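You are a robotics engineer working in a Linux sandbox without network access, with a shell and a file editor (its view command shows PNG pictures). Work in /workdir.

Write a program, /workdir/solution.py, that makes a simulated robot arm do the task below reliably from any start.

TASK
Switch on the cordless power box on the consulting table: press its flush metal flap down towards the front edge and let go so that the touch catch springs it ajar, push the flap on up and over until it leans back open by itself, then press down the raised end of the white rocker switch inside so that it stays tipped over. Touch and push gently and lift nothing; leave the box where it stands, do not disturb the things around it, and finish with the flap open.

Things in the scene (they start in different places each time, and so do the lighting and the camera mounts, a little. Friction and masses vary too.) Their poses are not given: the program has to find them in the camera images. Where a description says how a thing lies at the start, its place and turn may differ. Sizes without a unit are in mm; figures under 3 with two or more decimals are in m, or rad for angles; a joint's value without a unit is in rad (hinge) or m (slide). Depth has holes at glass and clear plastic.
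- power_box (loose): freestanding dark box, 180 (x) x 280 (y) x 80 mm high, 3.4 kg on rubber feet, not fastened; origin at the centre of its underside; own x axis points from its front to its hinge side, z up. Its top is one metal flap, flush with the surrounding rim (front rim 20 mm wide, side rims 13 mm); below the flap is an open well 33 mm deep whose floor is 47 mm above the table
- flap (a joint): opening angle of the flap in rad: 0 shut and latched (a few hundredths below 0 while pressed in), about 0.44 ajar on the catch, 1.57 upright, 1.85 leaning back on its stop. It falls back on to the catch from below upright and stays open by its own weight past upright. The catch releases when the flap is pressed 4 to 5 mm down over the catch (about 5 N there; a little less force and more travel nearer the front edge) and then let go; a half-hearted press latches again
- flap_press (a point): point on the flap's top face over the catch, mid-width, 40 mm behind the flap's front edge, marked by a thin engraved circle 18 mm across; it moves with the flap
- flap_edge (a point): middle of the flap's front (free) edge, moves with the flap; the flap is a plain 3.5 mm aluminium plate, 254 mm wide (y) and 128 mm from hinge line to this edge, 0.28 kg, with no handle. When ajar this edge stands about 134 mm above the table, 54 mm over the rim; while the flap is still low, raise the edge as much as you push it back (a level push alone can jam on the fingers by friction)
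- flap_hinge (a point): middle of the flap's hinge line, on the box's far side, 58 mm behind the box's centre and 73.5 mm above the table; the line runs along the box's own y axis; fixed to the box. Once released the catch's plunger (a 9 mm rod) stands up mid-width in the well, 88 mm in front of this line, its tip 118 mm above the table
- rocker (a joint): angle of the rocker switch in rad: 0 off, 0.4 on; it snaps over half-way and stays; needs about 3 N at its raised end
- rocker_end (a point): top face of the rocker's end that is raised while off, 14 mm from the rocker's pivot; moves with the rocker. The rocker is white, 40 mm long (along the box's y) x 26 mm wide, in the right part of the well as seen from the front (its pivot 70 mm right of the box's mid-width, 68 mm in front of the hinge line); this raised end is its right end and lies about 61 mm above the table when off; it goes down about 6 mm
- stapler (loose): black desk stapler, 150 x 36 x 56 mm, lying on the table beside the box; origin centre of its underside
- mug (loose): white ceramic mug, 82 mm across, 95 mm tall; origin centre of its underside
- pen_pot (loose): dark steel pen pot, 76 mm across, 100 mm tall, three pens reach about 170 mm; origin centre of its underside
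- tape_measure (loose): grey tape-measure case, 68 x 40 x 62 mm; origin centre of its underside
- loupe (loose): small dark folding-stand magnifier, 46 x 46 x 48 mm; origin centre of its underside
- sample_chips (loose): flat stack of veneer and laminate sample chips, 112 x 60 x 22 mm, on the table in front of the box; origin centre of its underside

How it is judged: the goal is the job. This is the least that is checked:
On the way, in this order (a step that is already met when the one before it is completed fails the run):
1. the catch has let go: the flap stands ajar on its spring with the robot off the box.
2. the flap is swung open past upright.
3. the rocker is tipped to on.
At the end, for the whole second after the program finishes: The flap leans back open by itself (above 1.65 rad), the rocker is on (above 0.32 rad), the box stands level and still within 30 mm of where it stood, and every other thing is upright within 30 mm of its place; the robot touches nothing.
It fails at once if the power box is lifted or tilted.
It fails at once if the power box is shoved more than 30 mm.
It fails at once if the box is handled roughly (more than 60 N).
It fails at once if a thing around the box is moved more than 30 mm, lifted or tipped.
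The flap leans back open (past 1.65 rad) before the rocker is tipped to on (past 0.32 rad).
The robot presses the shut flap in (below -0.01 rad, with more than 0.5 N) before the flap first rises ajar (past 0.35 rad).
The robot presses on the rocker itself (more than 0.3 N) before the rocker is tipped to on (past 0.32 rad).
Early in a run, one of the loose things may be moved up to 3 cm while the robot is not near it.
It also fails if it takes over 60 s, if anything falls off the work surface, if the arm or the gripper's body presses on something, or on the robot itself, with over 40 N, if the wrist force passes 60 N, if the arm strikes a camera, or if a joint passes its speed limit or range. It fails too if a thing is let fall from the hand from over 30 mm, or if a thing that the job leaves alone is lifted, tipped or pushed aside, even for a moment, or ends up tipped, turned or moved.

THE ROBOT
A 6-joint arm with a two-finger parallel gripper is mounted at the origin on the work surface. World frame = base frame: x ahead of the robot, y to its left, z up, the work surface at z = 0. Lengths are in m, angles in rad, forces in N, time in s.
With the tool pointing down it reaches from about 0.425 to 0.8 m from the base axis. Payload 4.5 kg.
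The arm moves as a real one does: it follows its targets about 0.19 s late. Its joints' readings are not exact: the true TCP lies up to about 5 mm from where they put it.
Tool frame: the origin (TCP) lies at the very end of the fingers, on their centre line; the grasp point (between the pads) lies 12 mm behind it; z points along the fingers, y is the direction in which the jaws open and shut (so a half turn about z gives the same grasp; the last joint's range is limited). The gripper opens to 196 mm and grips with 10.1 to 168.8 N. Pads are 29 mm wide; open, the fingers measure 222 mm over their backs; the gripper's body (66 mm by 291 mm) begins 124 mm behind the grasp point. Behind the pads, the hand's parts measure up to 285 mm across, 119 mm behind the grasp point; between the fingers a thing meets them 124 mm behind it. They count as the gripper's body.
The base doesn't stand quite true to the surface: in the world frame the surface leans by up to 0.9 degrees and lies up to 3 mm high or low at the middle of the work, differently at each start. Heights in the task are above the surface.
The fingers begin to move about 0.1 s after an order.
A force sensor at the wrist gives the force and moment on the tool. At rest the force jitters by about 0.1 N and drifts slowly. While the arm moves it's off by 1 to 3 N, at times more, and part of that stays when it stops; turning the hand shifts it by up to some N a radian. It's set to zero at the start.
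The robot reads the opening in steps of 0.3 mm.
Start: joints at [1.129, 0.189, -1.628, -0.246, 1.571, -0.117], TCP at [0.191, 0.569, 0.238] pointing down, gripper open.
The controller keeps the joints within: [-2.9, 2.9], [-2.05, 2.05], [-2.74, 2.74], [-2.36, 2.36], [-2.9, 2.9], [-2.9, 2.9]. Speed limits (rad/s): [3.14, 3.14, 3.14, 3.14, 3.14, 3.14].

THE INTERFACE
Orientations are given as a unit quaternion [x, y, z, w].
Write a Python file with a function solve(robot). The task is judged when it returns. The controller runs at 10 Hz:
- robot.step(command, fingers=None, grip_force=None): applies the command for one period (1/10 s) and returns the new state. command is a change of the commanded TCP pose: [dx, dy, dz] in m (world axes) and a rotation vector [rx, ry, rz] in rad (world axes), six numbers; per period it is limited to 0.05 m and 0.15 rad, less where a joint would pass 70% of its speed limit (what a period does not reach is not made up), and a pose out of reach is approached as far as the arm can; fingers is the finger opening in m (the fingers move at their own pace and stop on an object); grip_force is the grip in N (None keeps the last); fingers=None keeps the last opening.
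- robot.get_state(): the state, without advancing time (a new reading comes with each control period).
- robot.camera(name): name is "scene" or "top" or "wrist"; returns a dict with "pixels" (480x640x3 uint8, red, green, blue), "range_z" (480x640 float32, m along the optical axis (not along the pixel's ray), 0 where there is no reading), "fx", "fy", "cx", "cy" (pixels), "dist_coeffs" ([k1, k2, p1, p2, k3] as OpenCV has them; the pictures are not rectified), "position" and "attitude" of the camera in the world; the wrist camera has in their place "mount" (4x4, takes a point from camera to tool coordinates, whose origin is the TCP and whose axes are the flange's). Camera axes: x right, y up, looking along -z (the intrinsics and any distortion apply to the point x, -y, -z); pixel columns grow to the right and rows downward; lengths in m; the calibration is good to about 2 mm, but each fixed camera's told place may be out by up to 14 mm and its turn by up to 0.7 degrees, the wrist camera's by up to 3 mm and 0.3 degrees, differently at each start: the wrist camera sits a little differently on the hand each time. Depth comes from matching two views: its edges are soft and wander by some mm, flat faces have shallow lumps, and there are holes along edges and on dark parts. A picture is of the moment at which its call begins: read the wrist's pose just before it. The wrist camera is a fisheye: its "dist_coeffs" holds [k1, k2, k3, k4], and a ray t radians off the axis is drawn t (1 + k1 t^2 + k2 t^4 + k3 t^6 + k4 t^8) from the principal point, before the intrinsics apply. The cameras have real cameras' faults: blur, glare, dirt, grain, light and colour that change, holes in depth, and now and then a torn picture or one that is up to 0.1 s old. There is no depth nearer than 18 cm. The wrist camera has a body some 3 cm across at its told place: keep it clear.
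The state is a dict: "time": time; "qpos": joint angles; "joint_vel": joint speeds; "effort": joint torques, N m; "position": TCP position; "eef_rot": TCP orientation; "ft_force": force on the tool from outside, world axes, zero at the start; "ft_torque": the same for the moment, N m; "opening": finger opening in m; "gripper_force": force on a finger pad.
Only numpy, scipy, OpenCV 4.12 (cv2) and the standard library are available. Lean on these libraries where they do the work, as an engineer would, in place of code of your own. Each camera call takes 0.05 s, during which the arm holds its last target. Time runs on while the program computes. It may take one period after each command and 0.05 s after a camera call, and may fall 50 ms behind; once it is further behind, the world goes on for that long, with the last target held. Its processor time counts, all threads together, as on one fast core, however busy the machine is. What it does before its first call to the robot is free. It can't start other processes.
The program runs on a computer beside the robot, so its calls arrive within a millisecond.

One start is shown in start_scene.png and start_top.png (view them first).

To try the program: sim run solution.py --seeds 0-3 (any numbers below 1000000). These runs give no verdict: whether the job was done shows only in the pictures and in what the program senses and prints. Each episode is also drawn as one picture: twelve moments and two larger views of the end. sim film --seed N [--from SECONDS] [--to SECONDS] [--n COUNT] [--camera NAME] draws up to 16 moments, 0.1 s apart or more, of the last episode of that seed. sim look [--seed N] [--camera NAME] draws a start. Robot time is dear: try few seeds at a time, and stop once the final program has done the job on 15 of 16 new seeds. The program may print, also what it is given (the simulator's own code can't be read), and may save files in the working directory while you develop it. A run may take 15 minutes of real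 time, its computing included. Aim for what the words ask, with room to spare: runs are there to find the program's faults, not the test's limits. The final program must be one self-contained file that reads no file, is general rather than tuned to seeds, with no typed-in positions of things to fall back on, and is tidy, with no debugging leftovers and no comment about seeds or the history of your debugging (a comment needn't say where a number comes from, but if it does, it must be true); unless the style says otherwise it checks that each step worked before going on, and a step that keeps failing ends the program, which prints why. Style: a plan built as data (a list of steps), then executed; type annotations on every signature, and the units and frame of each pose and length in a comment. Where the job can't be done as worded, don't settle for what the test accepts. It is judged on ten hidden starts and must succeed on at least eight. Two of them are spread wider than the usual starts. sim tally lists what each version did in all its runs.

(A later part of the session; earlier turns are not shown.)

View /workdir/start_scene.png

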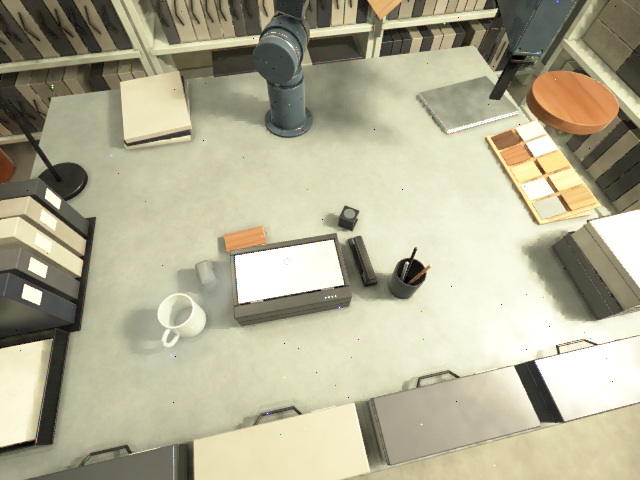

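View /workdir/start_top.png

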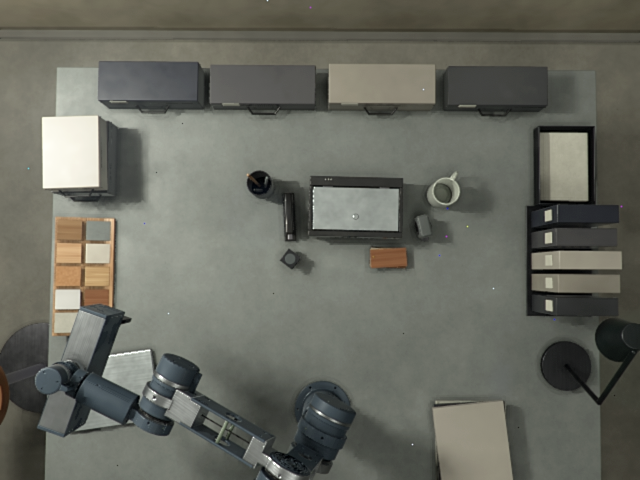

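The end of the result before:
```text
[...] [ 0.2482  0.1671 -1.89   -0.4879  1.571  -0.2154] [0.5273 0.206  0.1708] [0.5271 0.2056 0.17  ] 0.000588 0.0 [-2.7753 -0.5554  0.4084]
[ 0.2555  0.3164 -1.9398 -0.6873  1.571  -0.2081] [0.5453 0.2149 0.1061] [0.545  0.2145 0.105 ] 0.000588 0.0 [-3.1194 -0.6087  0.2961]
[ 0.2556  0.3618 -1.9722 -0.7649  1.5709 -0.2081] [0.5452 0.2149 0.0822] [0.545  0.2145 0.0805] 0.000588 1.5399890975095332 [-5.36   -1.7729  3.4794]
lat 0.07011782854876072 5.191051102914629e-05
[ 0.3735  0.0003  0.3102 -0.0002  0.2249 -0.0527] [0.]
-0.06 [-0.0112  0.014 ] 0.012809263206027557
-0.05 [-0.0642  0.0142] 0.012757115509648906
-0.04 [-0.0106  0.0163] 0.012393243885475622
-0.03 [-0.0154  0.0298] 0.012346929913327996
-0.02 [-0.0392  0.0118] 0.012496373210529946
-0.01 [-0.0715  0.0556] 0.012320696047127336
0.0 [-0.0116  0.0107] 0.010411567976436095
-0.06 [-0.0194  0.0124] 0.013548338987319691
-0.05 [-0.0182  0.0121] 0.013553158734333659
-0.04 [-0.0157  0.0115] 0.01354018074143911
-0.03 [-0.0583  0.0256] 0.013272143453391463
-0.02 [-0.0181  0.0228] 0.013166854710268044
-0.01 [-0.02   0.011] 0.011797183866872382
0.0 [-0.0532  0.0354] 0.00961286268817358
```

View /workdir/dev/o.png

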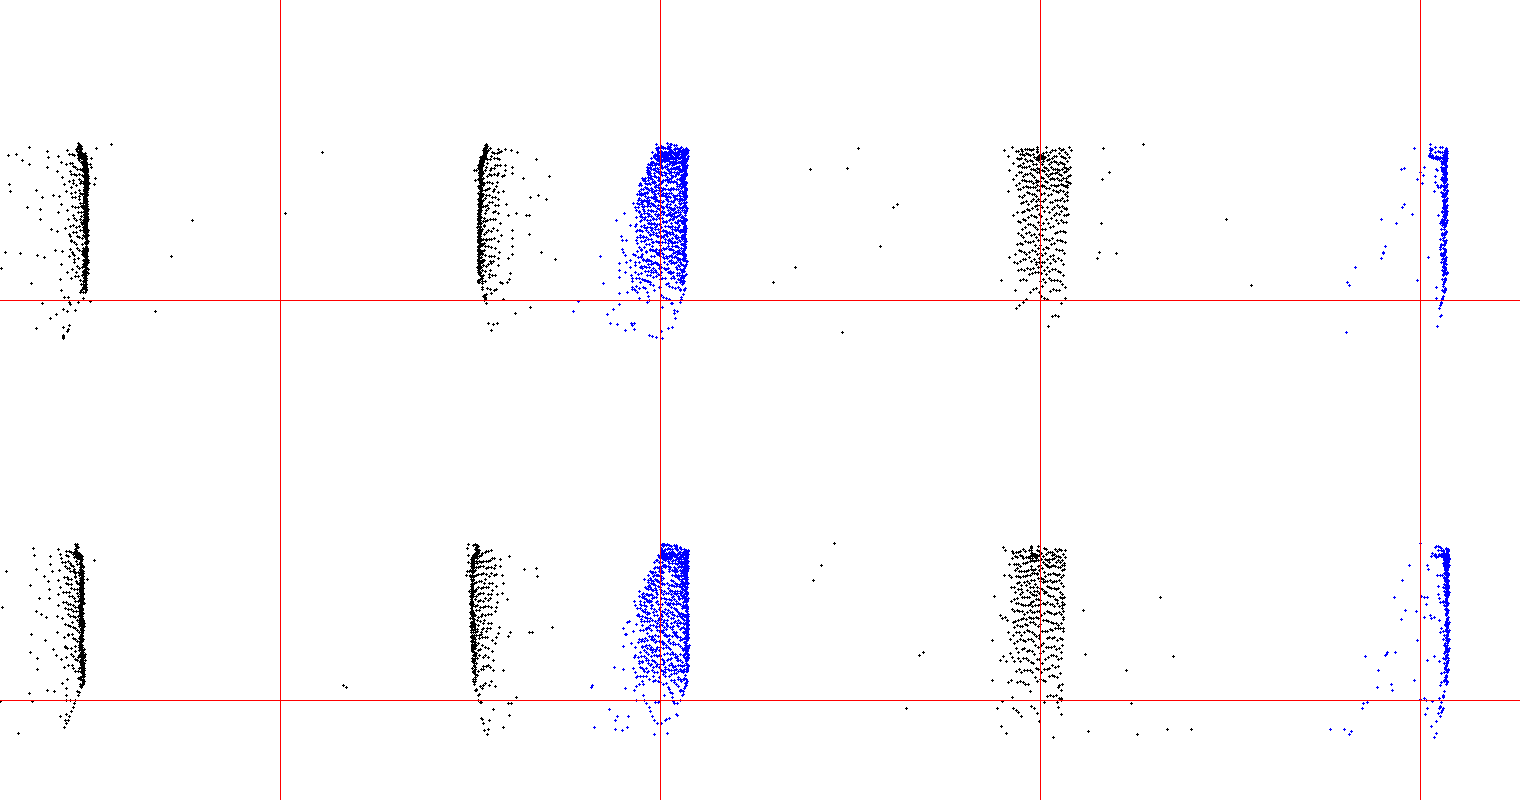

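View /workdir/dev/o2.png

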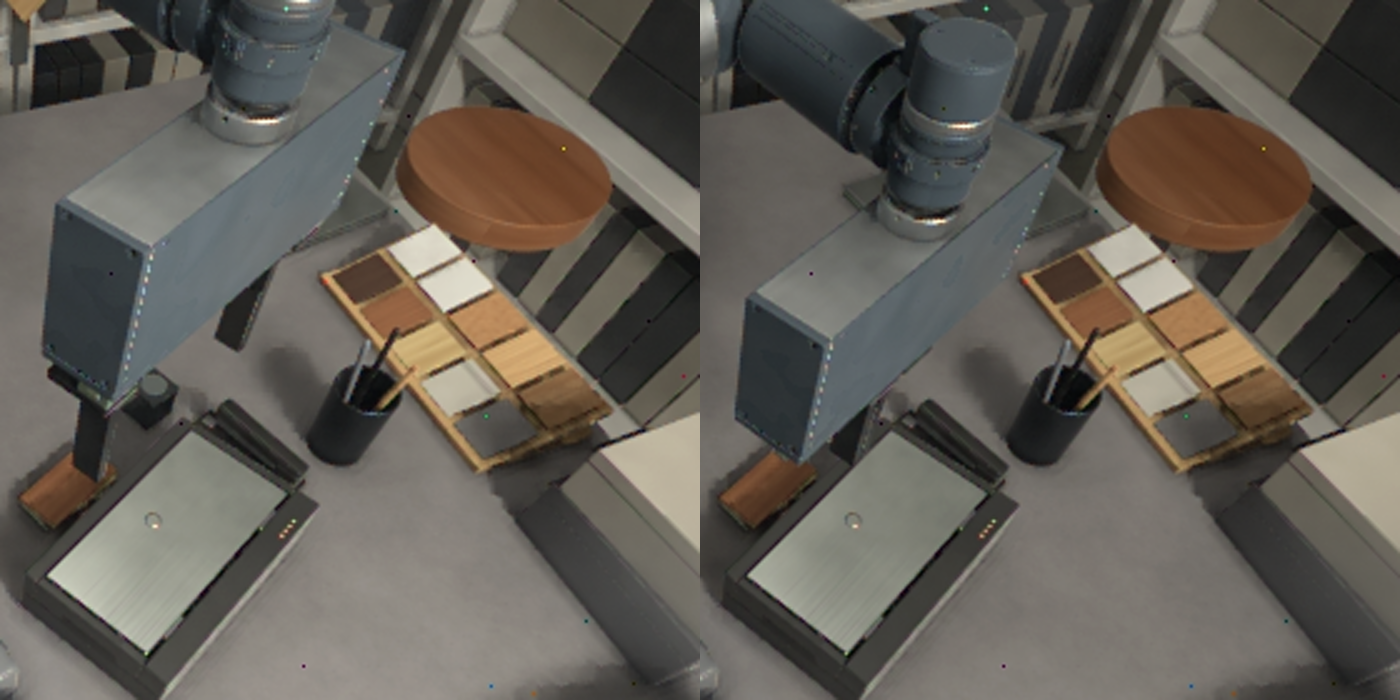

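```bash
cd /workdir; cat > solution.py <<'E'
"""Open the power box's flap and switch its rocker on, with the shut fingers pointing down.

Lengths are in m, angles in rad, forces in N, times in s. Frames:
  world  the robot's base: x ahead, y left, z up.
  box    origin at the centre of the box's underside, x from front to hinge side, z up.
  tool   origin (TCP) at the fingertips, z along the fingers, y the way the jaws move.
"""
from collections import Counter
from dataclasses import dataclass
from typing import Any, Callable

import cv2
import numpy as np
from scipy.optimize import least_squares
from scipy.spatial.transform import Rotation

# The box (m, box frame; angles in rad).
BOX_HALF = np.array([0.090, 0.140])       # half its outline along x and y
BOX_TOP = 0.080                           # z of the rim and of the shut flap
HINGE_X, HINGE_Z = 0.058, 0.0735          # the hinge line, which runs along y
CATCH_X = -0.030                          # the press mark over the catch
FLAP_LENGTH = 0.128                       # hinge line to free edge
FLAP_FACES = (0.003, 0.0065)              # underside and top face, off the hinge line
FLAP_AJAR, FLAP_OPEN = 0.33, 1.70         # least measured angles that count as such
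ROCKER_PIVOT = np.array([-0.010, -0.070])  # x, y; the end to press lies towards -y
ROCKER_TOP = 0.062                        # z of the rocker's highest edge while off

# The hand (m, tool frame).
FINGER_HALF = np.array([0.0135, 0.013])   # half the shut fingers' tip along x and y

# Motion (m, s, N; heights are of the TCP, box frame).
PERIOD = 0.1
LOOK_HEIGHT = 0.22                        # above the pens and the open flap
TRAVEL_SPEED, TURN_SPEED = 0.20, 0.6      # mean m/s and rad/s of free moves
PUSH_SPEED, FEEL_SPEED, CREEP_SPEED = 0.035, 0.004, 0.002
STANDOFF = 0.011                          # gap from which a surface is felt for
TOUCH_FORCE = 1.0                         # rise in force that means contact
PRESS_FORCE = 7.5                         # rise in force that means an end stop
BUMP_FORCE = 12.0                         # change in force that ends any other move


class StepFailed(Exception):
    """An attempt did not work; the message says why."""


@dataclass(frozen=True)
class Pose:
    """A frame in the world."""
    position: np.ndarray  # m, world
    rotation: Rotation    # own axes to world axes

    def to_world(self, points: Any) -> np.ndarray:
        """Points (m) from this frame to the world."""
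        return np.asarray(points) @ self.rotation.as_matrix().T + self.position

    def to_local(self, points: np.ndarray) -> np.ndarray:
        """Points (m) from the world to this frame."""
        return (points - self.position) @ self.rotation.as_matrix()


# ---------------------------------------------------------------------------- seeing

@dataclass(frozen=True)
class Cloud:
    """The pixels of a picture that have depth."""
    points: np.ndarray  # N x 3, m, in the frame named by whoever returns it
    grey: np.ndarray    # N, brightness 0..255


def capture(robot: Any, name: str) -> Cloud:
    """Median of three pictures from a camera at rest (world frame; tool frame for the wrist)."""
    shots = [robot.camera(name) for _ in range(3)]
    cam = shots[0]
    depth = np.median([s["range_z"] for s in shots], axis=0)
    grey = np.median([cv2.cvtColor(s["pixels"], cv2.COLOR_RGB2GRAY) for s in shots], axis=0)
    rows, cols = np.nonzero(depth > 0)
    if not len(rows):
        raise StepFailed(f"the {name} camera gives no depth")
    matrix = np.array([[cam["fx"], 0, cam["cx"]], [0, cam["fy"], cam["cy"]], [0, 0, 1]])
    undistort = cv2.fisheye.undistortPoints if name == "wrist" else cv2.undistortPoints
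    pixels = np.column_stack([cols, rows]).astype(float)[:, None]
    x, y = undistort(pixels, matrix, np.asarray(cam["dist_coeffs"]))[:, 0].T
    points = np.column_stack([x, -y, -np.ones_like(x)]) * depth[rows, cols, None]
    if name == "wrist":
        pose = Pose(cam["mount"][:3, 3], Rotation.from_matrix(cam["mount"][:3, :3]))
    else:
        pose = Pose(cam["position"], Rotation.from_quat(cam["attitude"]))
    return Cloud(pose.to_world(points), grey[rows, cols])


def camera_side_error(points: np.ndarray) -> float:
    """Wrist camera's error along tool y (m), from the open fingers' inner faces (tool frame)."""
    x, y, z = points.T
    fingers = (abs(x) < 0.008) & (z > -0.06) & (z < -0.015) & (abs(abs(y) - 0.098) < 0.012)
    left, right = y[fingers & (y > 0)], y[fingers & (y < 0)]
    if min(len(left), len(right)) < 20:
        return 0.0
    return float(np.median(left) + np.median(right)) / 2


def fit_table(points: np.ndarray) -> np.ndarray:
    """(a, b, c) of the table's plane z = a x + b y + c among points (m, world)."""
    points = points[::7]
    terms = np.column_stack([points[:, :2], np.ones(len(points))])
    plane = np.zeros(3)
    for band in (0.05, 0.02, 0.01, 0.006):
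        near = abs(points[:, 2] - terms @ plane) < band
        if near.sum() < 100:
            raise StepFailed("the table is not in view")
        plane = np.linalg.lstsq(terms[near], points[near, 2], rcond=None)[0]
    return plane


def fit_outline(outline: np.ndarray) -> tuple[np.ndarray, float]:
    """Fit the box's rectangle to an outline (N x 2, m, world).

    Returns its (x, y, yaw) in the world, yaw only up to a half turn, and the share that fits.
    """
    def misfit(fit: np.ndarray) -> np.ndarray:
        cos, sin = np.cos(fit[2]), np.sin(fit[2])
        local = (outline - fit[:2]) @ np.array([[cos, -sin], [sin, cos]])
        return (abs(local) - BOX_HALF).max(axis=1) - fit[3]

    centre, (length, width), degrees = cv2.minAreaRect(outline.astype(np.float32))
    yaw = np.radians(degrees) + (np.pi / 2 if length > width else 0.0)
    # The fourth unknown is how much the soft edges of the depth picture swell the outline.
    result = least_squares(misfit, [*centre, yaw, 0.0], loss="cauchy", f_scale=0.002,
                           bounds=([-np.inf] * 3 + [-0.008], [np.inf] * 3 + [0.008]))
    return result.x[:3], float(np.mean(abs(result.fun) < 0.005))


def locate_box(points: np.ndarray) -> Pose:
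    """The box's frame, x taken away from the robot, from points (m, world)."""
    cell, reach = 0.002, 0.95  # m: grid step, and half the grid's side
    radius = np.hypot(points[:, 0], points[:, 1])
    points = points[(radius > 0.25) & (radius < reach) & (points[:, 0] > 0)]
    plane = fit_table(points)
    height = points[:, 2] - points[:, :2] @ plane[:2] - plane[2]
    raised = points[(height > BOX_TOP - 0.012) & (height < 0.21), :2]

    grid = np.zeros((int(2 * reach / cell) + 1,) * 2, np.uint8)
    cols, rows = np.round((raised + reach) / cell).astype(int).T
    grid[rows, cols] = 1
    grid = cv2.morphologyEx(grid, cv2.MORPH_CLOSE, np.ones((5, 5), np.uint8))
    cv2.drawContours(grid, cv2.findContours(grid, cv2.RETR_EXTERNAL, cv2.CHAIN_APPROX_NONE)[0],
                     -1, 1, cv2.FILLED)
    # Opening with a disc wider than the mug leaves only box-sized things.
    grid = cv2.morphologyEx(grid, cv2.MORPH_OPEN,
                            cv2.getStructuringElement(cv2.MORPH_ELLIPSE, (47, 47)))
    fits = [fit_outline(contour[:, 0] * cell - reach)
            for contour in cv2.findContours(grid, cv2.RETR_EXTERNAL, cv2.CHAIN_APPROX_NONE)[0]
            if abs(cv2.contourArea(contour) * cell ** 2 / (4 * BOX_HALF.prod()) - 1) < 0.3]
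    if not fits or max(share for _, share in fits) < 0.4:
        raise StepFailed("nothing of the box's shape is in view")
    (x, y, yaw), _ = max(fits, key=lambda fit: fit[1])

    if x * np.cos(yaw) + y * np.sin(yaw) < 0:
        yaw += np.pi
    lean = Rotation.from_rotvec([plane[1], -plane[0], 0.0])
    return Pose(np.array([x, y, plane @ [x, y, 1.0]]), lean * Rotation.from_euler("z", yaw))


def flap_angle(points: np.ndarray) -> float:
    """The flap's opening angle (rad) from points (m, box frame)."""
    ahead, up = HINGE_X - points[:, 0], points[:, 2] - HINGE_Z
    radius = np.hypot(ahead, up)
    on_flap = (abs(points[:, 1]) < 0.11) & (radius > 0.05) & (radius < 0.115) & (up > 0)
    if on_flap.sum() < 200:
        raise StepFailed("the flap is not in view")
    angle = np.arctan2(up[on_flap], ahead[on_flap])
    seen_face = FLAP_FACES[0] if np.median(angle) > np.pi / 2 else FLAP_FACES[1]
    return float(np.median(angle - np.arcsin(seen_face / radius[on_flap])))


def rocker_slope(points: np.ndarray) -> float:
    """The rocker's slope (rad; below 0 while off, above 0 when on) from points (m, box frame)."""
    x, y = (points[:, :2] - ROCKER_PIVOT).T
    face = (abs(x) < 0.008) & (abs(y) < 0.013) & (abs(points[:, 2] - ROCKER_TOP + 0.004) < 0.012)
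    if face.sum() < 20:
        raise StepFailed("the rocker is not in view")
    return float(np.arctan(np.polyfit(y[face], points[face, 2], 1)[0]))


# ---------------------------------------------------------------------------- moving

class Arm:
    """Moves of the TCP (m, world), with the fingers shut and an eye on the wrist force."""

    def __init__(self, robot: Any) -> None:
        self.robot = robot
        self.target = self.pose()

    def pose(self) -> Pose:
        """The measured tool frame."""
        state = self.robot.get_state()
        return Pose(np.array(state["position"]), Rotation.from_quat(state["eef_rot"]))

    def force(self) -> np.ndarray:
        """Force on the tool (N, world axes), sensor offset included."""
        return np.array(self.robot.get_state()["ft_force"])

    def command(self, position: np.ndarray, rotation: Rotation | None = None) -> None:
        """Aim the TCP at a pose (m, world) for one period."""
        rotation = self.target.rotation if rotation is None else rotation
        turn = (rotation * self.target.rotation.inv()).as_rotvec()
        self.robot.step(np.r_[position - self.target.position, turn], fingers=0.0, grip_force=20.0)
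        self.target = Pose(position, rotation)

    def hold(self, seconds: float) -> None:
        """Keep the present target."""
        for _ in range(round(seconds / PERIOD)):
            self.command(self.target.position)

    def follow(self, path: np.ndarray, speed: float, rotation: Rotation | None = None) -> None:
        """Ease along a polyline (m, world) at a mean speed (m/s), turning to `rotation`."""
        start = self.target
        path = np.vstack([start.position, path])
        along = np.r_[0.0, np.cumsum(np.linalg.norm(np.diff(path, axis=0), axis=1))]
        turn = np.zeros(3) if rotation is None else (rotation * start.rotation.inv()).as_rotvec()
        seconds = max(along[-1] / speed, np.linalg.norm(turn) / TURN_SPEED, 0.6)
        rest = self.force()
        for t in np.linspace(0, 1, int(seconds / PERIOD) + 2)[1:]:
            share = t * t * (3 - 2 * t)
            position = np.array([np.interp(share * along[-1], along, axis) for axis in path.T])
            self.command(position, Rotation.from_rotvec(share * turn) * start.rotation)
            if np.linalg.norm(self.force() - rest) > BUMP_FORCE:
                raise StepFailed("the hand met too much resistance")

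    def feel_down(self, speed: float, lowest: float, limit: float, rest: float) -> bool:
        """Lower the TCP at `speed` (m/s), at most to world z `lowest` (m).

        Returns whether it stopped because the upward force rose by `limit` over `rest` (N).
        """
        while self.pose().position[2] > lowest:
            if self.target.position[2] < lowest - 0.006:
                raise StepFailed("the arm does not follow its target")
            self.command(self.target.position - [0, 0, speed * PERIOD])
            if self.force()[2] - rest > limit:
                return True
        return False

    def halt(self) -> None:
        """Take back the lead that the target has over the lagging arm on the way down."""
        self.command(np.r_[self.target.position[:2], self.pose().position[2] - 0.0007])
E
cat > dev/off1.py <<'E'
import sys;sys.path.insert(0,'.')
import pickle,glob,time
from solution import *
np.set_printoptions(precision=4,suppress=True)
class F:
    def __init__(s,c): s.c=c
    def camera(s,n): return s.c
def sh(b): return np.r_[b.position,b.rotation.as_euler('xyz')]
for f in sorted(glob.glob('dev/p0_*.pkl')):
    d=pickle.load(open(f,'rb'))
    t=time.process_time()
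    print(*[sh(locate_box(capture(F(d[n]),n).points)) for n in('scene','top')],round(camera_side_error(capture(F(d['wrist']),'wrist').points)*1e3,2),round(time.process_time()-t,2))
for f in sorted(glob.glob('dev/p1_*.pkl')):
    log,pics,b=pickle.load(open(f,'rb'))
    for t in('h_open','h_shut','ajar'):
        s,c=pics[t,'wrist'];cl=capture(F(c),'wrist');P=cl.points
        e=camera_side_error(P)
        P=Pose(s['position'],Rotation.from_quat(s['eef_rot'])).to_world(P[P[:,2]>.03]);P=P[np.hypot(*(P[:,:2]-b[:2]).T)<.3]
        B=locate_box(P);print(t,sh(B),flap_angle(B.to_local(P)),e)
    print('press at',B.to_local(log[115][0]['position']))
E
python3 dev/off1.py
```

```text
Traceback (most recent call last):
  File "/workdir/dev/off1.py", line 12, in <module>
    print(*[sh(locate_box(capture(F(d[n]),n).points)) for n in('scene','top')],round(camera_side_error(capture(F(d['wrist']),'wrist').points)*1e3,2),round(time.process_time()-t,2))
               ~~~~~~~~~~^^^^^^^^^^^^^^^^^^^^^^^^^^^
  File "/workdir/solution.py", line 143, in locate_box
    grid[rows, cols] = 1
    ~~~~^^^^^^^^^^^^
IndexError: index 950 is out of bounds for axis 1 with size 950
```

```bash
cd /workdir; sed -i 's|np.zeros((int(2 \* reach / cell) + 1,) \* 2|np.zeros((round(2 * reach / cell) + 1,) * 2|' solution.py; python3 dev/off1.py
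```

```text
[ 0.5466  0.0082 -0.005  -0.0002 -0.0171  0.034 ] [ 0.5465 -0.0175  0.0073 -0.0033 -0.0076  0.0821] 0.93 1.06
[ 0.5604  0.0212 -0.0093  0.0217 -0.0024 -0.0178] [ 0.5782  0.0098  0.0118  0.0136 -0.0054 -0.0197] 1.15 1.24
[ 0.5708  0.0883  0.0035  0.0052  0.0082 -0.4009] [ 0.5667  0.0977 -0.0145  0.0124  0.0076 -0.4321] 1.55 1.21
[ 0.5731 -0.0646  0.0101 -0.0058  0.0144 -0.2465] [ 0.5673 -0.0625  0.0011 -0.0048  0.0141 -0.2738] 0.77 1.17
[ 0.5834  0.2301 -0.0089  0.0099  0.0073  0.4813] [ 0.5706  0.2554 -0.0052  0.0163  0.0096  0.4353] -1.36 1.08
[ 0.5011 -0.0908  0.0139  0.0162  0.0095 -0.0603] [ 0.5119 -0.0841  0.01    0.01    0.0034 -0.0414] 1.74 1.07
h_open [ 0.5076 -0.0925  0.0042  0.0155 -0.0026 -0.0514] 0.007810629441756964 0.0015116808383727684
h_shut [ 0.5071 -0.0911  0.0043  0.0158 -0.0026 -0.0494] 0.008288339025669708 0.0
ajar [ 0.5087 -0.0925  0.0043  0.0158 -0.0025 -0.0605] 0.44006646250470755 0.0
press at [-0.0502  0.0025  0.0805]
h_open [0.5802 0.2308 0.0039 0.0101 0.0086 0.485 ] 0.007146226683194826 -0.0013128252141085817
h_shut [0.5806 0.2314 0.0035 0.01   0.0086 0.4877] 0.006402619606041722 0.0
ajar [0.5861 0.2282 0.0035 0.0102 0.0085 0.4936] 0.41613239519309103 0.0
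press at [-0.043   0.0085  0.0807]
```

```bash
cd /workdir; python3 - <<'E'
s=open('solution.py').read()
a=s.index('def fit_outline');b=s.index('def flap_angle')
s=s[:a]+'''def fit_outline(blob: np.ndarray, edges: np.ndarray) -> tuple[np.ndarray, int]:
    """Fit the box's rectangle to the edge points around a blob (both N x 2, m, world).

    Returns its (x, y, yaw) in the world, yaw only up to a half turn, and how many points fit.
    """
    def misfit(fit: np.ndarray, points: np.ndarray) -> np.ndarray:
        cos, sin = np.cos(fit[2]), np.sin(fit[2])
        local = (points - fit[:2]) @ np.array([[cos, -sin], [sin, cos]])
        return (abs(local) - BOX_HALF).max(axis=1) - fit[3]

    centre, (length, width), degrees = cv2.minAreaRect(blob.astype(np.float32))
    yaw = np.radians(degrees) + (np.pi / 2 if length > width else 0.0)
    # The fourth unknown is how much the soft edges of the depth picture swell the outline.
    fit = np.array([*centre, yaw, 0.0])
    most = np.array([np.inf, np.inf, np.inf, 0.008])
    for band in (0.025, 0.008):
        near = edges[abs(misfit(fit, edges)) < band]
        if len(near) < 50:
            return fit[:3], 0
        fit = least_squares(misfit, fit, args=(near,), bounds=(-most, most),
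                            loss="cauchy", f_scale=0.002).x
    return fit[:3], int(np.sum(abs(misfit(fit, edges)) < 0.005))


def locate_box(points: np.ndarray) -> Pose:
    """The box's frame, x taken away from the robot, from points (m, world)."""
    cell, reach = 0.002, 0.95  # m: grid step, and how far from the base the box is looked for
    radius = np.hypot(points[:, 0], points[:, 1])
    points = points[(radius > 0.25) & (radius < reach) & (points[:, 0] > 0)]
    plane = fit_table(points)
    height = points[:, 2] - points[:, :2] @ plane[:2] - plane[2]
    raised = points[(height > BOX_TOP - 0.012) & (height < 0.21), :2]
    if len(raised) < 500:
        raise StepFailed("nothing as high as the box is in view")

    corner = raised.min(axis=0) - 0.05
    cols, rows = np.round((raised - corner) / cell).astype(int).T
    grid = np.zeros((rows.max() + 25, cols.max() + 25), np.uint8)
    grid[rows, cols] = 1
    grid = cv2.morphologyEx(grid, cv2.MORPH_CLOSE, np.ones((11, 11), np.uint8))
    outlines = cv2.findContours(grid, cv2.RETR_EXTERNAL, cv2.CHAIN_APPROX_NONE)[0]
    edges = np.vstack(outlines)[:, 0] * cell + corner
    cv2.drawContours(grid, outlines, -1, 1, cv2.FILLED)
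    # Opening with a disc wider than the mug leaves only box-sized things.
    grid = cv2.morphologyEx(grid, cv2.MORPH_OPEN,
                            cv2.getStructuringElement(cv2.MORPH_ELLIPSE, (47, 47)))
    fits = [fit_outline(blob[:, 0] * cell + corner, edges)
            for blob in cv2.findContours(grid, cv2.RETR_EXTERNAL, cv2.CHAIN_APPROX_NONE)[0]
            if abs(cv2.contourArea(blob) * cell ** 2 / (4 * BOX_HALF.prod()) - 1) < 0.35]
    if not fits or max(count for _, count in fits) * cell < 0.45 * 4 * BOX_HALF.sum():
        raise StepFailed("nothing of the box's shape is in view")
    (x, y, yaw), _ = max(fits, key=lambda fit: fit[1])

    if x * np.cos(yaw) + y * np.sin(yaw) < 0:
        yaw += np.pi
    lean = Rotation.from_rotvec([plane[1], -plane[0], 0.0])
    return Pose(np.array([x, y, plane @ [x, y, 1.0]]), lean * Rotation.from_euler("z", yaw))


'''+s[b:]
open('solution.py','w').write(s)
E
cat >> dev/off1.py <<'E'
def ortho(s,c,B,z=.08,sc=1500,hx=.11,hy=.16):
    X,Y=np.meshgrid(np.arange(hx,-hx,-1/sc),np.arange(hy,-hy,-1/sc),indexing='ij')
    P=B.to_world(np.stack([X,Y,X*0+z],-1).reshape(-1,3))
    P=Pose(s['position'],Rotation.from_quat(s['eef_rot'])).to_local(P)
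    P=(P-c['mount'][:3,3])@c['mount'][:3,:3]*[1,-1,-1]
    K=np.array([[c['fx'],0,c['cx']],[0,c['fy'],c['cy']],[0,0,1]])
    uv=cv2.fisheye.distortPoints((P[:,:2]/P[:,2:])[:,None],K,c['dist_coeffs']).reshape(*X.shape,2).astype(np.float32)
    im=cv2.remap(c['pixels'],uv,None,cv2.INTER_CUBIC)[...,::-1].copy()
    px=lambda x,y:(round((hy-y)*sc),round((hx-x)*sc))
    cv2.rectangle(im,px(.09,.14),px(-.09,-.14),(0,0,255));cv2.rectangle(im,px(.058,.127),px(-.07,-.127),(0,255,0));cv2.circle(im,px(-.03,0),2,(0,0,255))
    return im
rows=[]
for f in sorted(glob.glob('dev/p1_*.pkl')):
    log,pics,b=pickle.load(open(f,'rb'));r=[]
    for t in('h_open','h_shut','ajar'):
        s,c=pics[t,'wrist'];P=capture(F(c),'wrist').points
        P=Pose(s['position'],Rotation.from_quat(s['eef_rot'])).to_world(P[P[:,2]>.03]);P=P[np.hypot(*(P[:,:2]-b[:2]).T)<.3]
        r.append(ortho(s,c,locate_box(P)))
    rows.append(np.hstack(r))
cv2.imwrite('dev/o.png',np.vstack(rows))
E
python3 dev/off1.py
```

View /workdir/dev/o.png

```text
[ 0.547   0.0091 -0.005  -0.0004 -0.0171  0.0431] [ 0.5463 -0.0087  0.0073 -0.003  -0.0077  0.0408] 0.93 0.93
[ 0.5599  0.0211 -0.0093  0.0217 -0.0023 -0.0214] [ 0.5795  0.0113  0.0119  0.0137 -0.0051 -0.0434] 1.15 1.18
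[ 0.5697  0.0884  0.0035  0.0052  0.0083 -0.4092] [ 0.5671  0.0979 -0.0145  0.0124  0.0077 -0.4351] 1.55 0.95
[ 0.5723 -0.0648  0.0101 -0.0058  0.0144 -0.2455] [ 0.5674 -0.063   0.0011 -0.0047  0.0141 -0.2652] 0.77 1.03
[ 0.5833  0.2305 -0.0089  0.0099  0.0073  0.4792] [ 0.5684  0.253  -0.0051  0.0169  0.0086  0.4966] -1.36 0.97
[ 0.5005 -0.0906  0.0139  0.0163  0.0094 -0.0544] [ 0.513  -0.0857  0.01    0.0099  0.0037 -0.0705] 1.74 1.02
h_open [ 0.5077 -0.0912  0.0042  0.0155 -0.0026 -0.0531] 0.0078007472644867 0.0015116808383727684
h_shut [ 0.5071 -0.0909  0.0043  0.0158 -0.0025 -0.054 ] 0.008248808524454254 0.0
ajar [ 0.5074 -0.0909  0.0043  0.0158 -0.0026 -0.0527] 0.44665659430697835 0.0
press at [-0.0489  0.0014  0.0805]
h_open [0.58   0.2311 0.0039 0.0102 0.0086 0.489 ] 0.007162697584651219 -0.0013128252141085817
h_shut [0.5803 0.2309 0.0035 0.0101 0.0086 0.4888] 0.006486380302412442 0.0
ajar [0.5803 0.2311 0.0036 0.0102 0.0085 0.4937] 0.43585842625984 0.0
press at [-0.0392  0.0032  0.0807]
```

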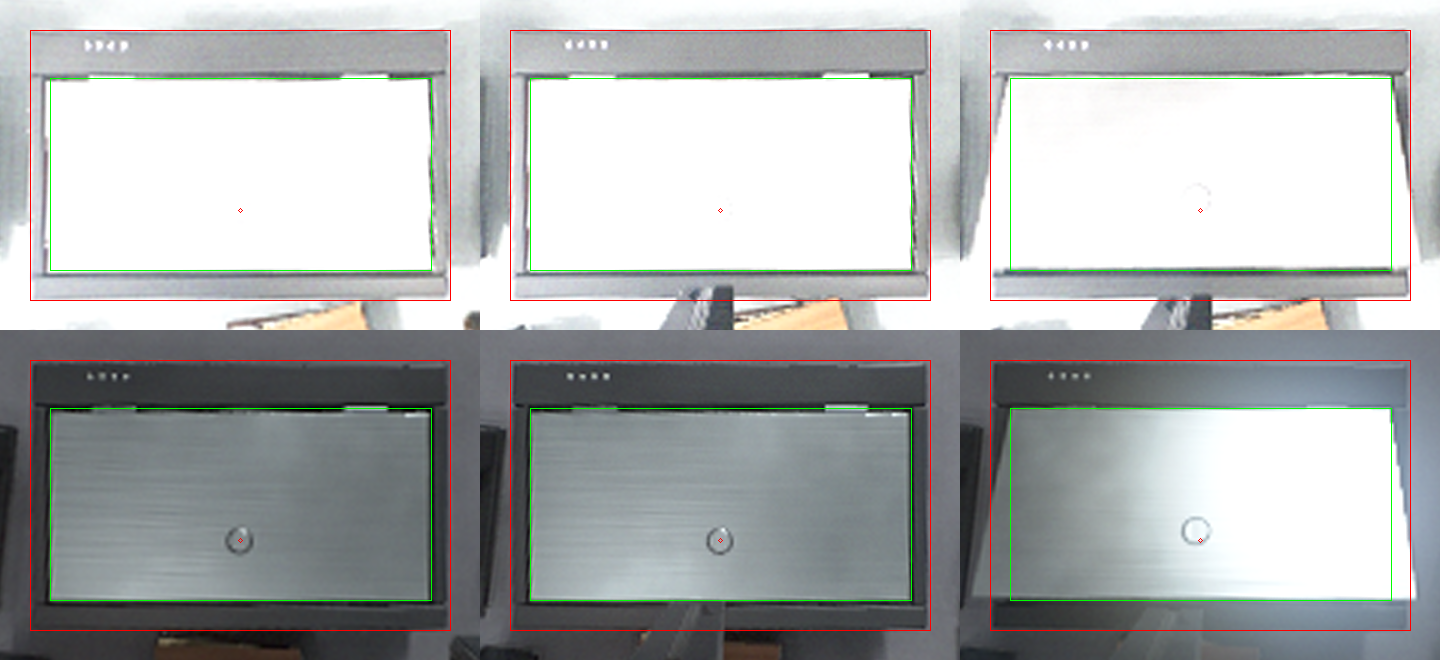

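```bash
cd /workdir; cat >> solution.py <<'E'


# ---------------------------------------------------------------------------- the job

class Job:
    """What is known of the box, and the actions on it. Poses are of the TCP (m, box frame)."""

    def __init__(self, robot: Any) -> None:
        self.robot = robot
        self.arm = Arm(robot)
        self.side_error = camera_side_error(capture(robot, "wrist").points)  # m, tool y
        self.height_error = 0.0         # m: felt minus seen height, once the flap is touched
        self.box: Pose | None = None
        self.view: Cloud | None = None  # the latest close look, box frame
        self.flap = 0.0                 # rad, at that look

    def hand_rotation(self) -> Rotation:
        """Fingers square down on the box, with the camera on the side away from the robot."""
        outward = self.box.to_local(np.zeros(3))[0] < 0
        return self.box.rotation * Rotation.from_euler("x" if outward else "y", np.pi)

    def go(self, path: Any, speed: float = TRAVEL_SPEED) -> None:
        """Move through points (m, box frame) at a mean speed (m/s)."""
        self.arm.follow(self.box.to_world(path), speed, self.hand_rotation())

    def rise(self) -> None:
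        """Lift the hand straight up to the height from which it looks."""
        x, y, z = self.box.to_local(self.arm.target.position)
        if z < LOOK_HEIGHT - 0.005:
            self.go([x, y, LOOK_HEIGHT], RISE_SPEED)

    def look_point(self) -> np.ndarray:
        """The TCP position (m, world) that puts the wrist camera over the box's centre."""
        return self.box.to_world([0, 0, LOOK_HEIGHT]) - self.hand_rotation().apply(CAMERA_OFFSET)

    def survey(self) -> None:
        """Leave the box alone and measure it and its flap from above with the wrist camera."""
        self.rise()
        self.arm.follow(self.look_point(), TRAVEL_SPEED, self.hand_rotation())
        self.arm.hold(0.6)
        tool = self.arm.pose()
        cloud = capture(self.robot, "wrist")
        points = tool.to_world(cloud.points - [0, self.side_error, 0]) + [0, 0, self.height_error]
        beyond_fingers = cloud.points[:, 2] > 0.008
        keep = beyond_fingers & (np.linalg.norm(self.box.to_local(points)[:, :2], axis=1) < 0.3)
        box = locate_box(points[keep])
        if self.view is None:
            backwards = hinge_is_nearer(Cloud(box.to_local(points[keep]), cloud.grey[keep]))
        else:
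            backwards = (self.box.rotation.inv() * box.rotation).magnitude() > np.pi / 2
        if backwards:
            box = Pose(box.position, box.rotation * Rotation.from_euler("z", np.pi))
        self.box, self.view = box, Cloud(box.to_local(points[keep]), cloud.grey[keep])
        self.flap = flap_angle(self.view.points)

    def touch(self, point: np.ndarray) -> tuple[float, float]:
        """Come down on a surface expected at `point` (m, box frame).

        Returns its felt height (m, world z) and the upward force read just before it (N).
        """
        x, y, z = point
        self.go([x, y, LOOK_HEIGHT])
        self.go([x, y, z + STANDOFF], RISE_SPEED)
        self.arm.hold(0.4)
        rest = self.arm.rest_force()
        if not self.arm.feel_down(FEEL_SPEED, self.box.to_world(point)[2] - STANDOFF,
                                  TOUCH_FORCE, rest):
            raise StepFailed("felt nothing where the surface should be")
        return float(self.arm.pose().position[2]) + TOUCH_GIVE, rest

    def find_box(self) -> None:
        """Spot the box with a fixed camera and swing round the base to a place above it."""
        try:
            self.box = locate_box(capture(self.robot, "scene").points)
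        except StepFailed:
            self.box = locate_box(capture(self.robot, "top").points)
        ends = np.array([self.arm.target.position, self.look_point()])
        radius = np.linspace(*np.hypot(ends[:, 0], ends[:, 1]), 20)
        bearing = np.linspace(*np.arctan2(ends[:, 1], ends[:, 0]), 20)
        path = np.column_stack([radius * np.cos(bearing), radius * np.sin(bearing),
                                np.linspace(*ends[:, 2], 20)])
        self.arm.follow(path[1:], TRAVEL_SPEED, self.hand_rotation())

    def release_catch(self) -> None:
        """Press the flap in over the catch and let it come up again under the fingers."""
        # As the flap dips, the tip bears on its hinge-side edge: that edge goes on the mark.
        point = np.array([CATCH_X - FINGER_HALF[0], 0.0, BOX_TOP])
        surface, rest = self.touch(point)
        self.arm.feel_down(FEEL_SPEED, surface - CATCH_TRAVEL / 2, PRESS_FORCE, rest)
        self.arm.feel_down(CREEP_SPEED, surface - CATCH_TRAVEL, PRESS_FORCE, rest)
        self.arm.halt()
        self.arm.hold(0.2)
        self.height_error += surface - self.box.to_world(point)[2]
        self.go(point + [0, 0, 0.055], PUSH_SPEED)

    def swing_flap(self) -> None:
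        """Lift the flap's free edge with the side of the fingers and carry it past upright."""
        angle = np.linspace(min(self.flap, np.pi / 2), np.pi / 2, 30)
        edge_x = HINGE_X - FLAP_LENGTH * np.cos(angle) + FLAP_FACES[0] * np.sin(angle)
        edge_z = HINGE_Z + FLAP_LENGTH * np.sin(angle) + FLAP_FACES[0] * np.cos(angle)
        # The fingers' face runs along the edge's own arc, set a little towards the hinge. It
        # then always rises faster than the edge, so that friction lifts and cannot jam.
        arc = np.column_stack([edge_x + ARC_LEAD - FINGER_HALF[0], np.zeros_like(angle),
                               edge_z - EDGE_OVERLAP])
        tangent = (arc[1] - arc[0]) / (arc[1, 0] - arc[0, 0])
        start = arc[0] - (ARC_LEAD + EDGE_GAP) * tangent
        start[2] = max(start[2], BOX_TOP + 0.006)
        end = arc[-1] + [(arc[-1, 2] - HINGE_Z) * np.tan(PUSH_TO - np.pi / 2) - ARC_LEAD, 0, 0]
        # Come down well in front of the edge, and close in only at the bottom.
        wide = start - [0.008, 0, 0]
        self.go([wide[0], 0, LOOK_HEIGHT])
        self.go(wide, RISE_SPEED)
        self.go([start, *arc, end], PUSH_SPEED)
        self.arm.hold(0.5)

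    def press_rocker(self) -> None:
        """Press the rocker's raised end down until it has tipped over."""
        # The whole tip stays beyond the pivot, or it would hold the rocker level.
        point = np.r_[ROCKER_PIVOT - [0, PIVOT_GAP + FINGER_HALF[1]], ROCKER_TOP]
        surface, rest = self.touch(point)
        self.arm.feel_down(CREEP_SPEED, surface - ROCKER_TRAVEL, PRESS_FORCE, rest)
        self.arm.halt()


@dataclass(frozen=True)
class Step:
    """An action, and the test on the latest survey that shows it is done."""
    name: str
    act: Callable[[Job], None]
    done: Callable[[Job], bool]
    tries: int = 3


PLAN = [
    Step("find the box", Job.find_box, lambda job: job.view is not None),
    Step("release the catch", Job.release_catch, lambda job: job.flap > FLAP_AJAR),
    Step("swing the flap open", Job.swing_flap, lambda job: job.flap > FLAP_OPEN),
    Step("tip the rocker on", Job.press_rocker, lambda job: rocker_slope(job.view.points) > 0.05, 1),
]


def solve(robot: Any) -> None:
    """Carry out the first step of the plan that is not done, survey the box, and so on."""
    job = Job(robot)
    tried: Counter[str] = Counter()
    while step := next((step for step in PLAN if not step.done(job)), None):
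        if tried[step.name] == step.tries:
            print(f"Giving up: could not {step.name} in {step.tries} tries.")
            return
        tried[step.name] += 1
        try:
            step.act(job)
        except StepFailed as why:
            print(f"Trying to {step.name}: {why}.")
        job.survey()
        print(step.name, robot.get_state()['time'], job.box.position, job.flap, job.height_error, job.side_error)
    print("The flap is open and the rocker is on.")
E
python3 - <<'E'
s=open('solution.py').read()
s=s.replace('''
# Motion (m''','''CAMERA_OFFSET = np.array([0.082, 0.025, 0.0])  # the wrist camera, seen along the fingers

# Motion (m''').replace('''PUSH_SPEED, FEEL_SPEED, CREEP_SPEED = 0.035, 0.004, 0.002
''','''RISE_SPEED, PUSH_SPEED = 0.10, 0.045      # mean m/s near the box, and on the flap
FEEL_SPEED, CREEP_SPEED = 0.004, 0.002    # m/s towards a surface, and towards an end stop
''').replace('''ends any other move
''','''ends any other move
TOUCH_GIVE = 0.0004                       # how far the tip has sunk when contact is noticed
CATCH_TRAVEL = 0.0058                     # past the catch's release, short of the flap's stop
EDGE_GAP = 0.007                          # fingers to flap edge before the push
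EDGE_OVERLAP = 0.018                      # least reach of the tip below the flap's edge
ARC_LEAD = 0.005                          # error in the edge's x that the push allows for
PUSH_TO = 1.72                            # rad: flap angle at which the push ends
PIVOT_GAP = 0.008                         # rocker's pivot to the near side of the tip
ROCKER_TRAVEL = 0.009                     # the most that the rocker is pressed down
''').replace('''    def command(self''','''    def rest_force(self) -> float:
        """Hold still for a moment and return the mean upward force (N)."""
        readings = []
        for _ in range(3):
            self.hold(PERIOD)
            readings.append(self.force()[2])
        return float(np.mean(readings))

    def command(self''').replace('''def flap_angle''','''def hinge_is_nearer(view: Cloud) -> bool:
    """Whether the shut box (m, box frame) has its hinge towards -x, so that x must be reversed.

    Some 25 mm in from the front there is bright flap; as far in from the back, dark rim.
    """
    x, y, z = view.points.T
    strips = (abs(abs(x) - 0.065) < 0.003) & (abs(y) < 0.12) & (abs(z - BOX_TOP) < 0.01)
    near, far = view.grey[strips & (x < 0)], view.grey[strips & (x > 0)]
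    return bool(len(near) and len(far) and np.median(far) > 1.2 * np.median(near))


def flap_angle''')
open('solution.py','w').write(s)
E
cat > dev/wrap.py <<'E'
import pickle, numpy as np, traceback, sys, types, time
m=types.ModuleType('sol'); sys.modules['sol']=m
exec(compile(open('/workdir/solution.py').read(),'solution.py','exec'),m.__dict__)
class W:
    def __init__(s,r): s.r=r; s.log=[]; s.pics=[]; s.n=0; s.surv=[]
    def get_state(s): return s.r.get_state()
    def step(s,c,fingers=None,grip_force=None):
        st=s.r.step(c,fingers,grip_force); s.log.append((st,np.array(c))); return st
    def camera(s,n):
        st=s.r.get_state(); c=s.r.camera(n); s.pics.append((n,st,c)); return c
def solve(robot):
    w=W(robot); o=m.Job.survey
    def sv(j):
        o(j); w.surv.append(dict(t=robot.get_state()['time'],p=j.box.position,q=j.box.rotation.as_quat(),flap=j.flap,he=j.height_error,se=j.side_error,pts=j.view.points.astype('f4'),grey=j.view.grey.astype('u1'),npic=len(w.pics)))
    m.Job.survey=sv
    try: m.solve(w)
    except Exception: print(traceback.format_exc())
    m.Job.survey=o
    tag=int(abs(w.pics[3][2]['position'][0])*1e6)
    for v in w.surv:
        print('survey t=%.1f'%v['t'],np.round(v['p']*1e3,1),'yaw %.3f flap %.3f he %.1f se %.1f'%(m.Rotation.from_quat(v['q']).as_euler('xyz')[2],v['flap'],v['he']*1e3,v['se']*1e3), 'rocker %.3f'%m.rocker_slope(v['pts']) if v['flap']>1.6 else '')
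    pickle.dump((w.log,w.pics,w.surv),open(f'/workdir/dev/r_{tag}.pkl','wb')); print('tag',tag)
E
sim run dev/wrap.py --seeds 0-1
```

```text
seed 0: ran (36.8 s, 0.05 s of it while the program computed)
  peaks (forces smoothed over 0.04 s; joint_speed as a share of its limit): {'wrist_N': 13.32, 'joint_speed': 0.23}
  printed:
    find the box 5.35 [ 0.50764889 -0.08946256  0.00411583] 0.007793795962077542 0.0 0.0016331793950726883
    release the catch 16.6 [ 0.5082358  -0.08899609  0.00577587] 0.44340654739953006 0.001705342679975727 0.0016331793950726883
    swing the flap open 25.45 [ 0.51652526 -0.08418726  0.00594422] 1.7584039369163091 0.001705342679975727 0.0016331793950726883
    Traceback (most recent call last):
      File "/workdir/dev/wrap.py", line 16, in solve
        try: m.solve(w)
             ~~~~~~~^^^
      File "solution.py", line 438, in solve
        job.survey()
        ~~~~~~~~~~^^
      File "/workdir/dev/wrap.py", line 14, in sv
        o(j); w.surv.append(dict(t=robot.get_state()['time'],p=j.box.position,q=j.box.rotation.as_quat(),flap=j.flap,he=j.height_error,se=j.side_error,pts=j.view.points.astype('f4'),grey=j.view.grey.astype('u1'),npic=len(w.pics)))
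        ~^^^
      File "solution.py", line 321, in survey
        self.rise()
        ~~~~~~~~~^^
      File "solution.py", line 313, in rise
        self.go([x, y, LOOK_HEIGHT], RISE_SPEED)
        ~~~~~~~^^^^^^^^^^^^^^^^^^^^^^^^^^^^^^^^^
      File "solution.py", line 307, in go
        self.arm.follow(self.box.to_world(path), speed, self.hand_rotation())
        ~~~~~~~~~~~~~~~^^^^^^^^^^^^^^^^^^^^^^^^^^^^^^^^^^^^^^^^^^^^^^^^^^^^^^
      File "solution.py", line 266, in follow
        raise StepFailed("the hand met too much resistance")
    sol.StepFailed: the hand met too much resistance
    
    survey t=5.3 [507.6 -89.5   4.1] yaw -0.050 flap 0.008 he 0.0 se 1.6 
    survey t=16.6 [508.2 -89.    5.8] yaw -0.049 flap 0.443 he 1.7 se 1.6 
    survey t=25.4 [516.5 -84.2   5.9] yaw -0.046 flap 1.758 he 1.7 se 1.6 rocker -0.086
    tag 929721
seed 1: ran (36.41 s, 0.06 s of it while the program computed)
  peaks (forces smoothed over 0.04 s; joint_speed as a share of its limit): {'wrist_N': 14.54, 'joint_speed': 0.28}
  printed:
    find the box 4.2083 [0.58064789 0.22945042 0.00366271] 0.006831360388972363 0.0 -0.0013286555753904902
    release the catch 16.0583 [0.58075965 0.23053697 0.0030932 ] 0.4341584216307628 -0.0006664345356679757 -0.0013286555753904902
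    swing the flap open 25.0083 [0.58434853 0.24023003 0.00313865] 1.7499720123038607 -0.0006664345356679757 -0.0013286555753904902
    Traceback (most recent call last):
      File "/workdir/dev/wrap.py", line 16, in solve
        try: m.solve(w)
             ~~~~~~~^^^
      File "solution.py", line 438, in solve
        job.survey()
        ~~~~~~~~~~^^
      File "/workdir/dev/wrap.py", line 14, in sv
        o(j); w.surv.append(dict(t=robot.get_state()['time'],p=j.box.position,q=j.box.rotation.as_quat(),flap=j.flap,he=j.height_error,se=j.side_error,pts=j.view.points.astype('f4'),grey=j.view.grey.astype('u1'),npic=len(w.pics)))
        ~^^^
      File "solution.py", line 321, in survey
        self.rise()
        ~~~~~~~~~^^
      File "solution.py", line 313, in rise
        self.go([x, y, LOOK_HEIGHT], RISE_SPEED)
        ~~~~~~~^^^^^^^^^^^^^^^^^^^^^^^^^^^^^^^^^
      File "solution.py", line 307, in go
        self.arm.follow(self.box.to_world(path), speed, self.hand_rotation())
        ~~~~~~~~~~~~~~~^^^^^^^^^^^^^^^^^^^^^^^^^^^^^^^^^^^^^^^^^^^^^^^^^^^^^^
      File "solution.py", line 266, in follow
        raise StepFailed("the hand met too much resistance")
    sol.StepFailed: the hand met too much resistance
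    
    survey t=4.2 [580.6 229.5   3.7] yaw 0.495 flap 0.007 he 0.0 se -1.3 
    survey t=16.1 [580.8 230.5   3.1] yaw 0.488 flap 0.434 he -0.7 se -1.3 
    survey t=25.0 [584.3 240.2   3.1] yaw 0.487 flap 1.750 he -0.7 se -1.3 rocker -0.055
    tag 945704
seed 0 drawn, picture: /workdir/pics/film_10_0.png
seed 1 drawn, picture: /workdir/pics/film_10_1.png
2 run
```

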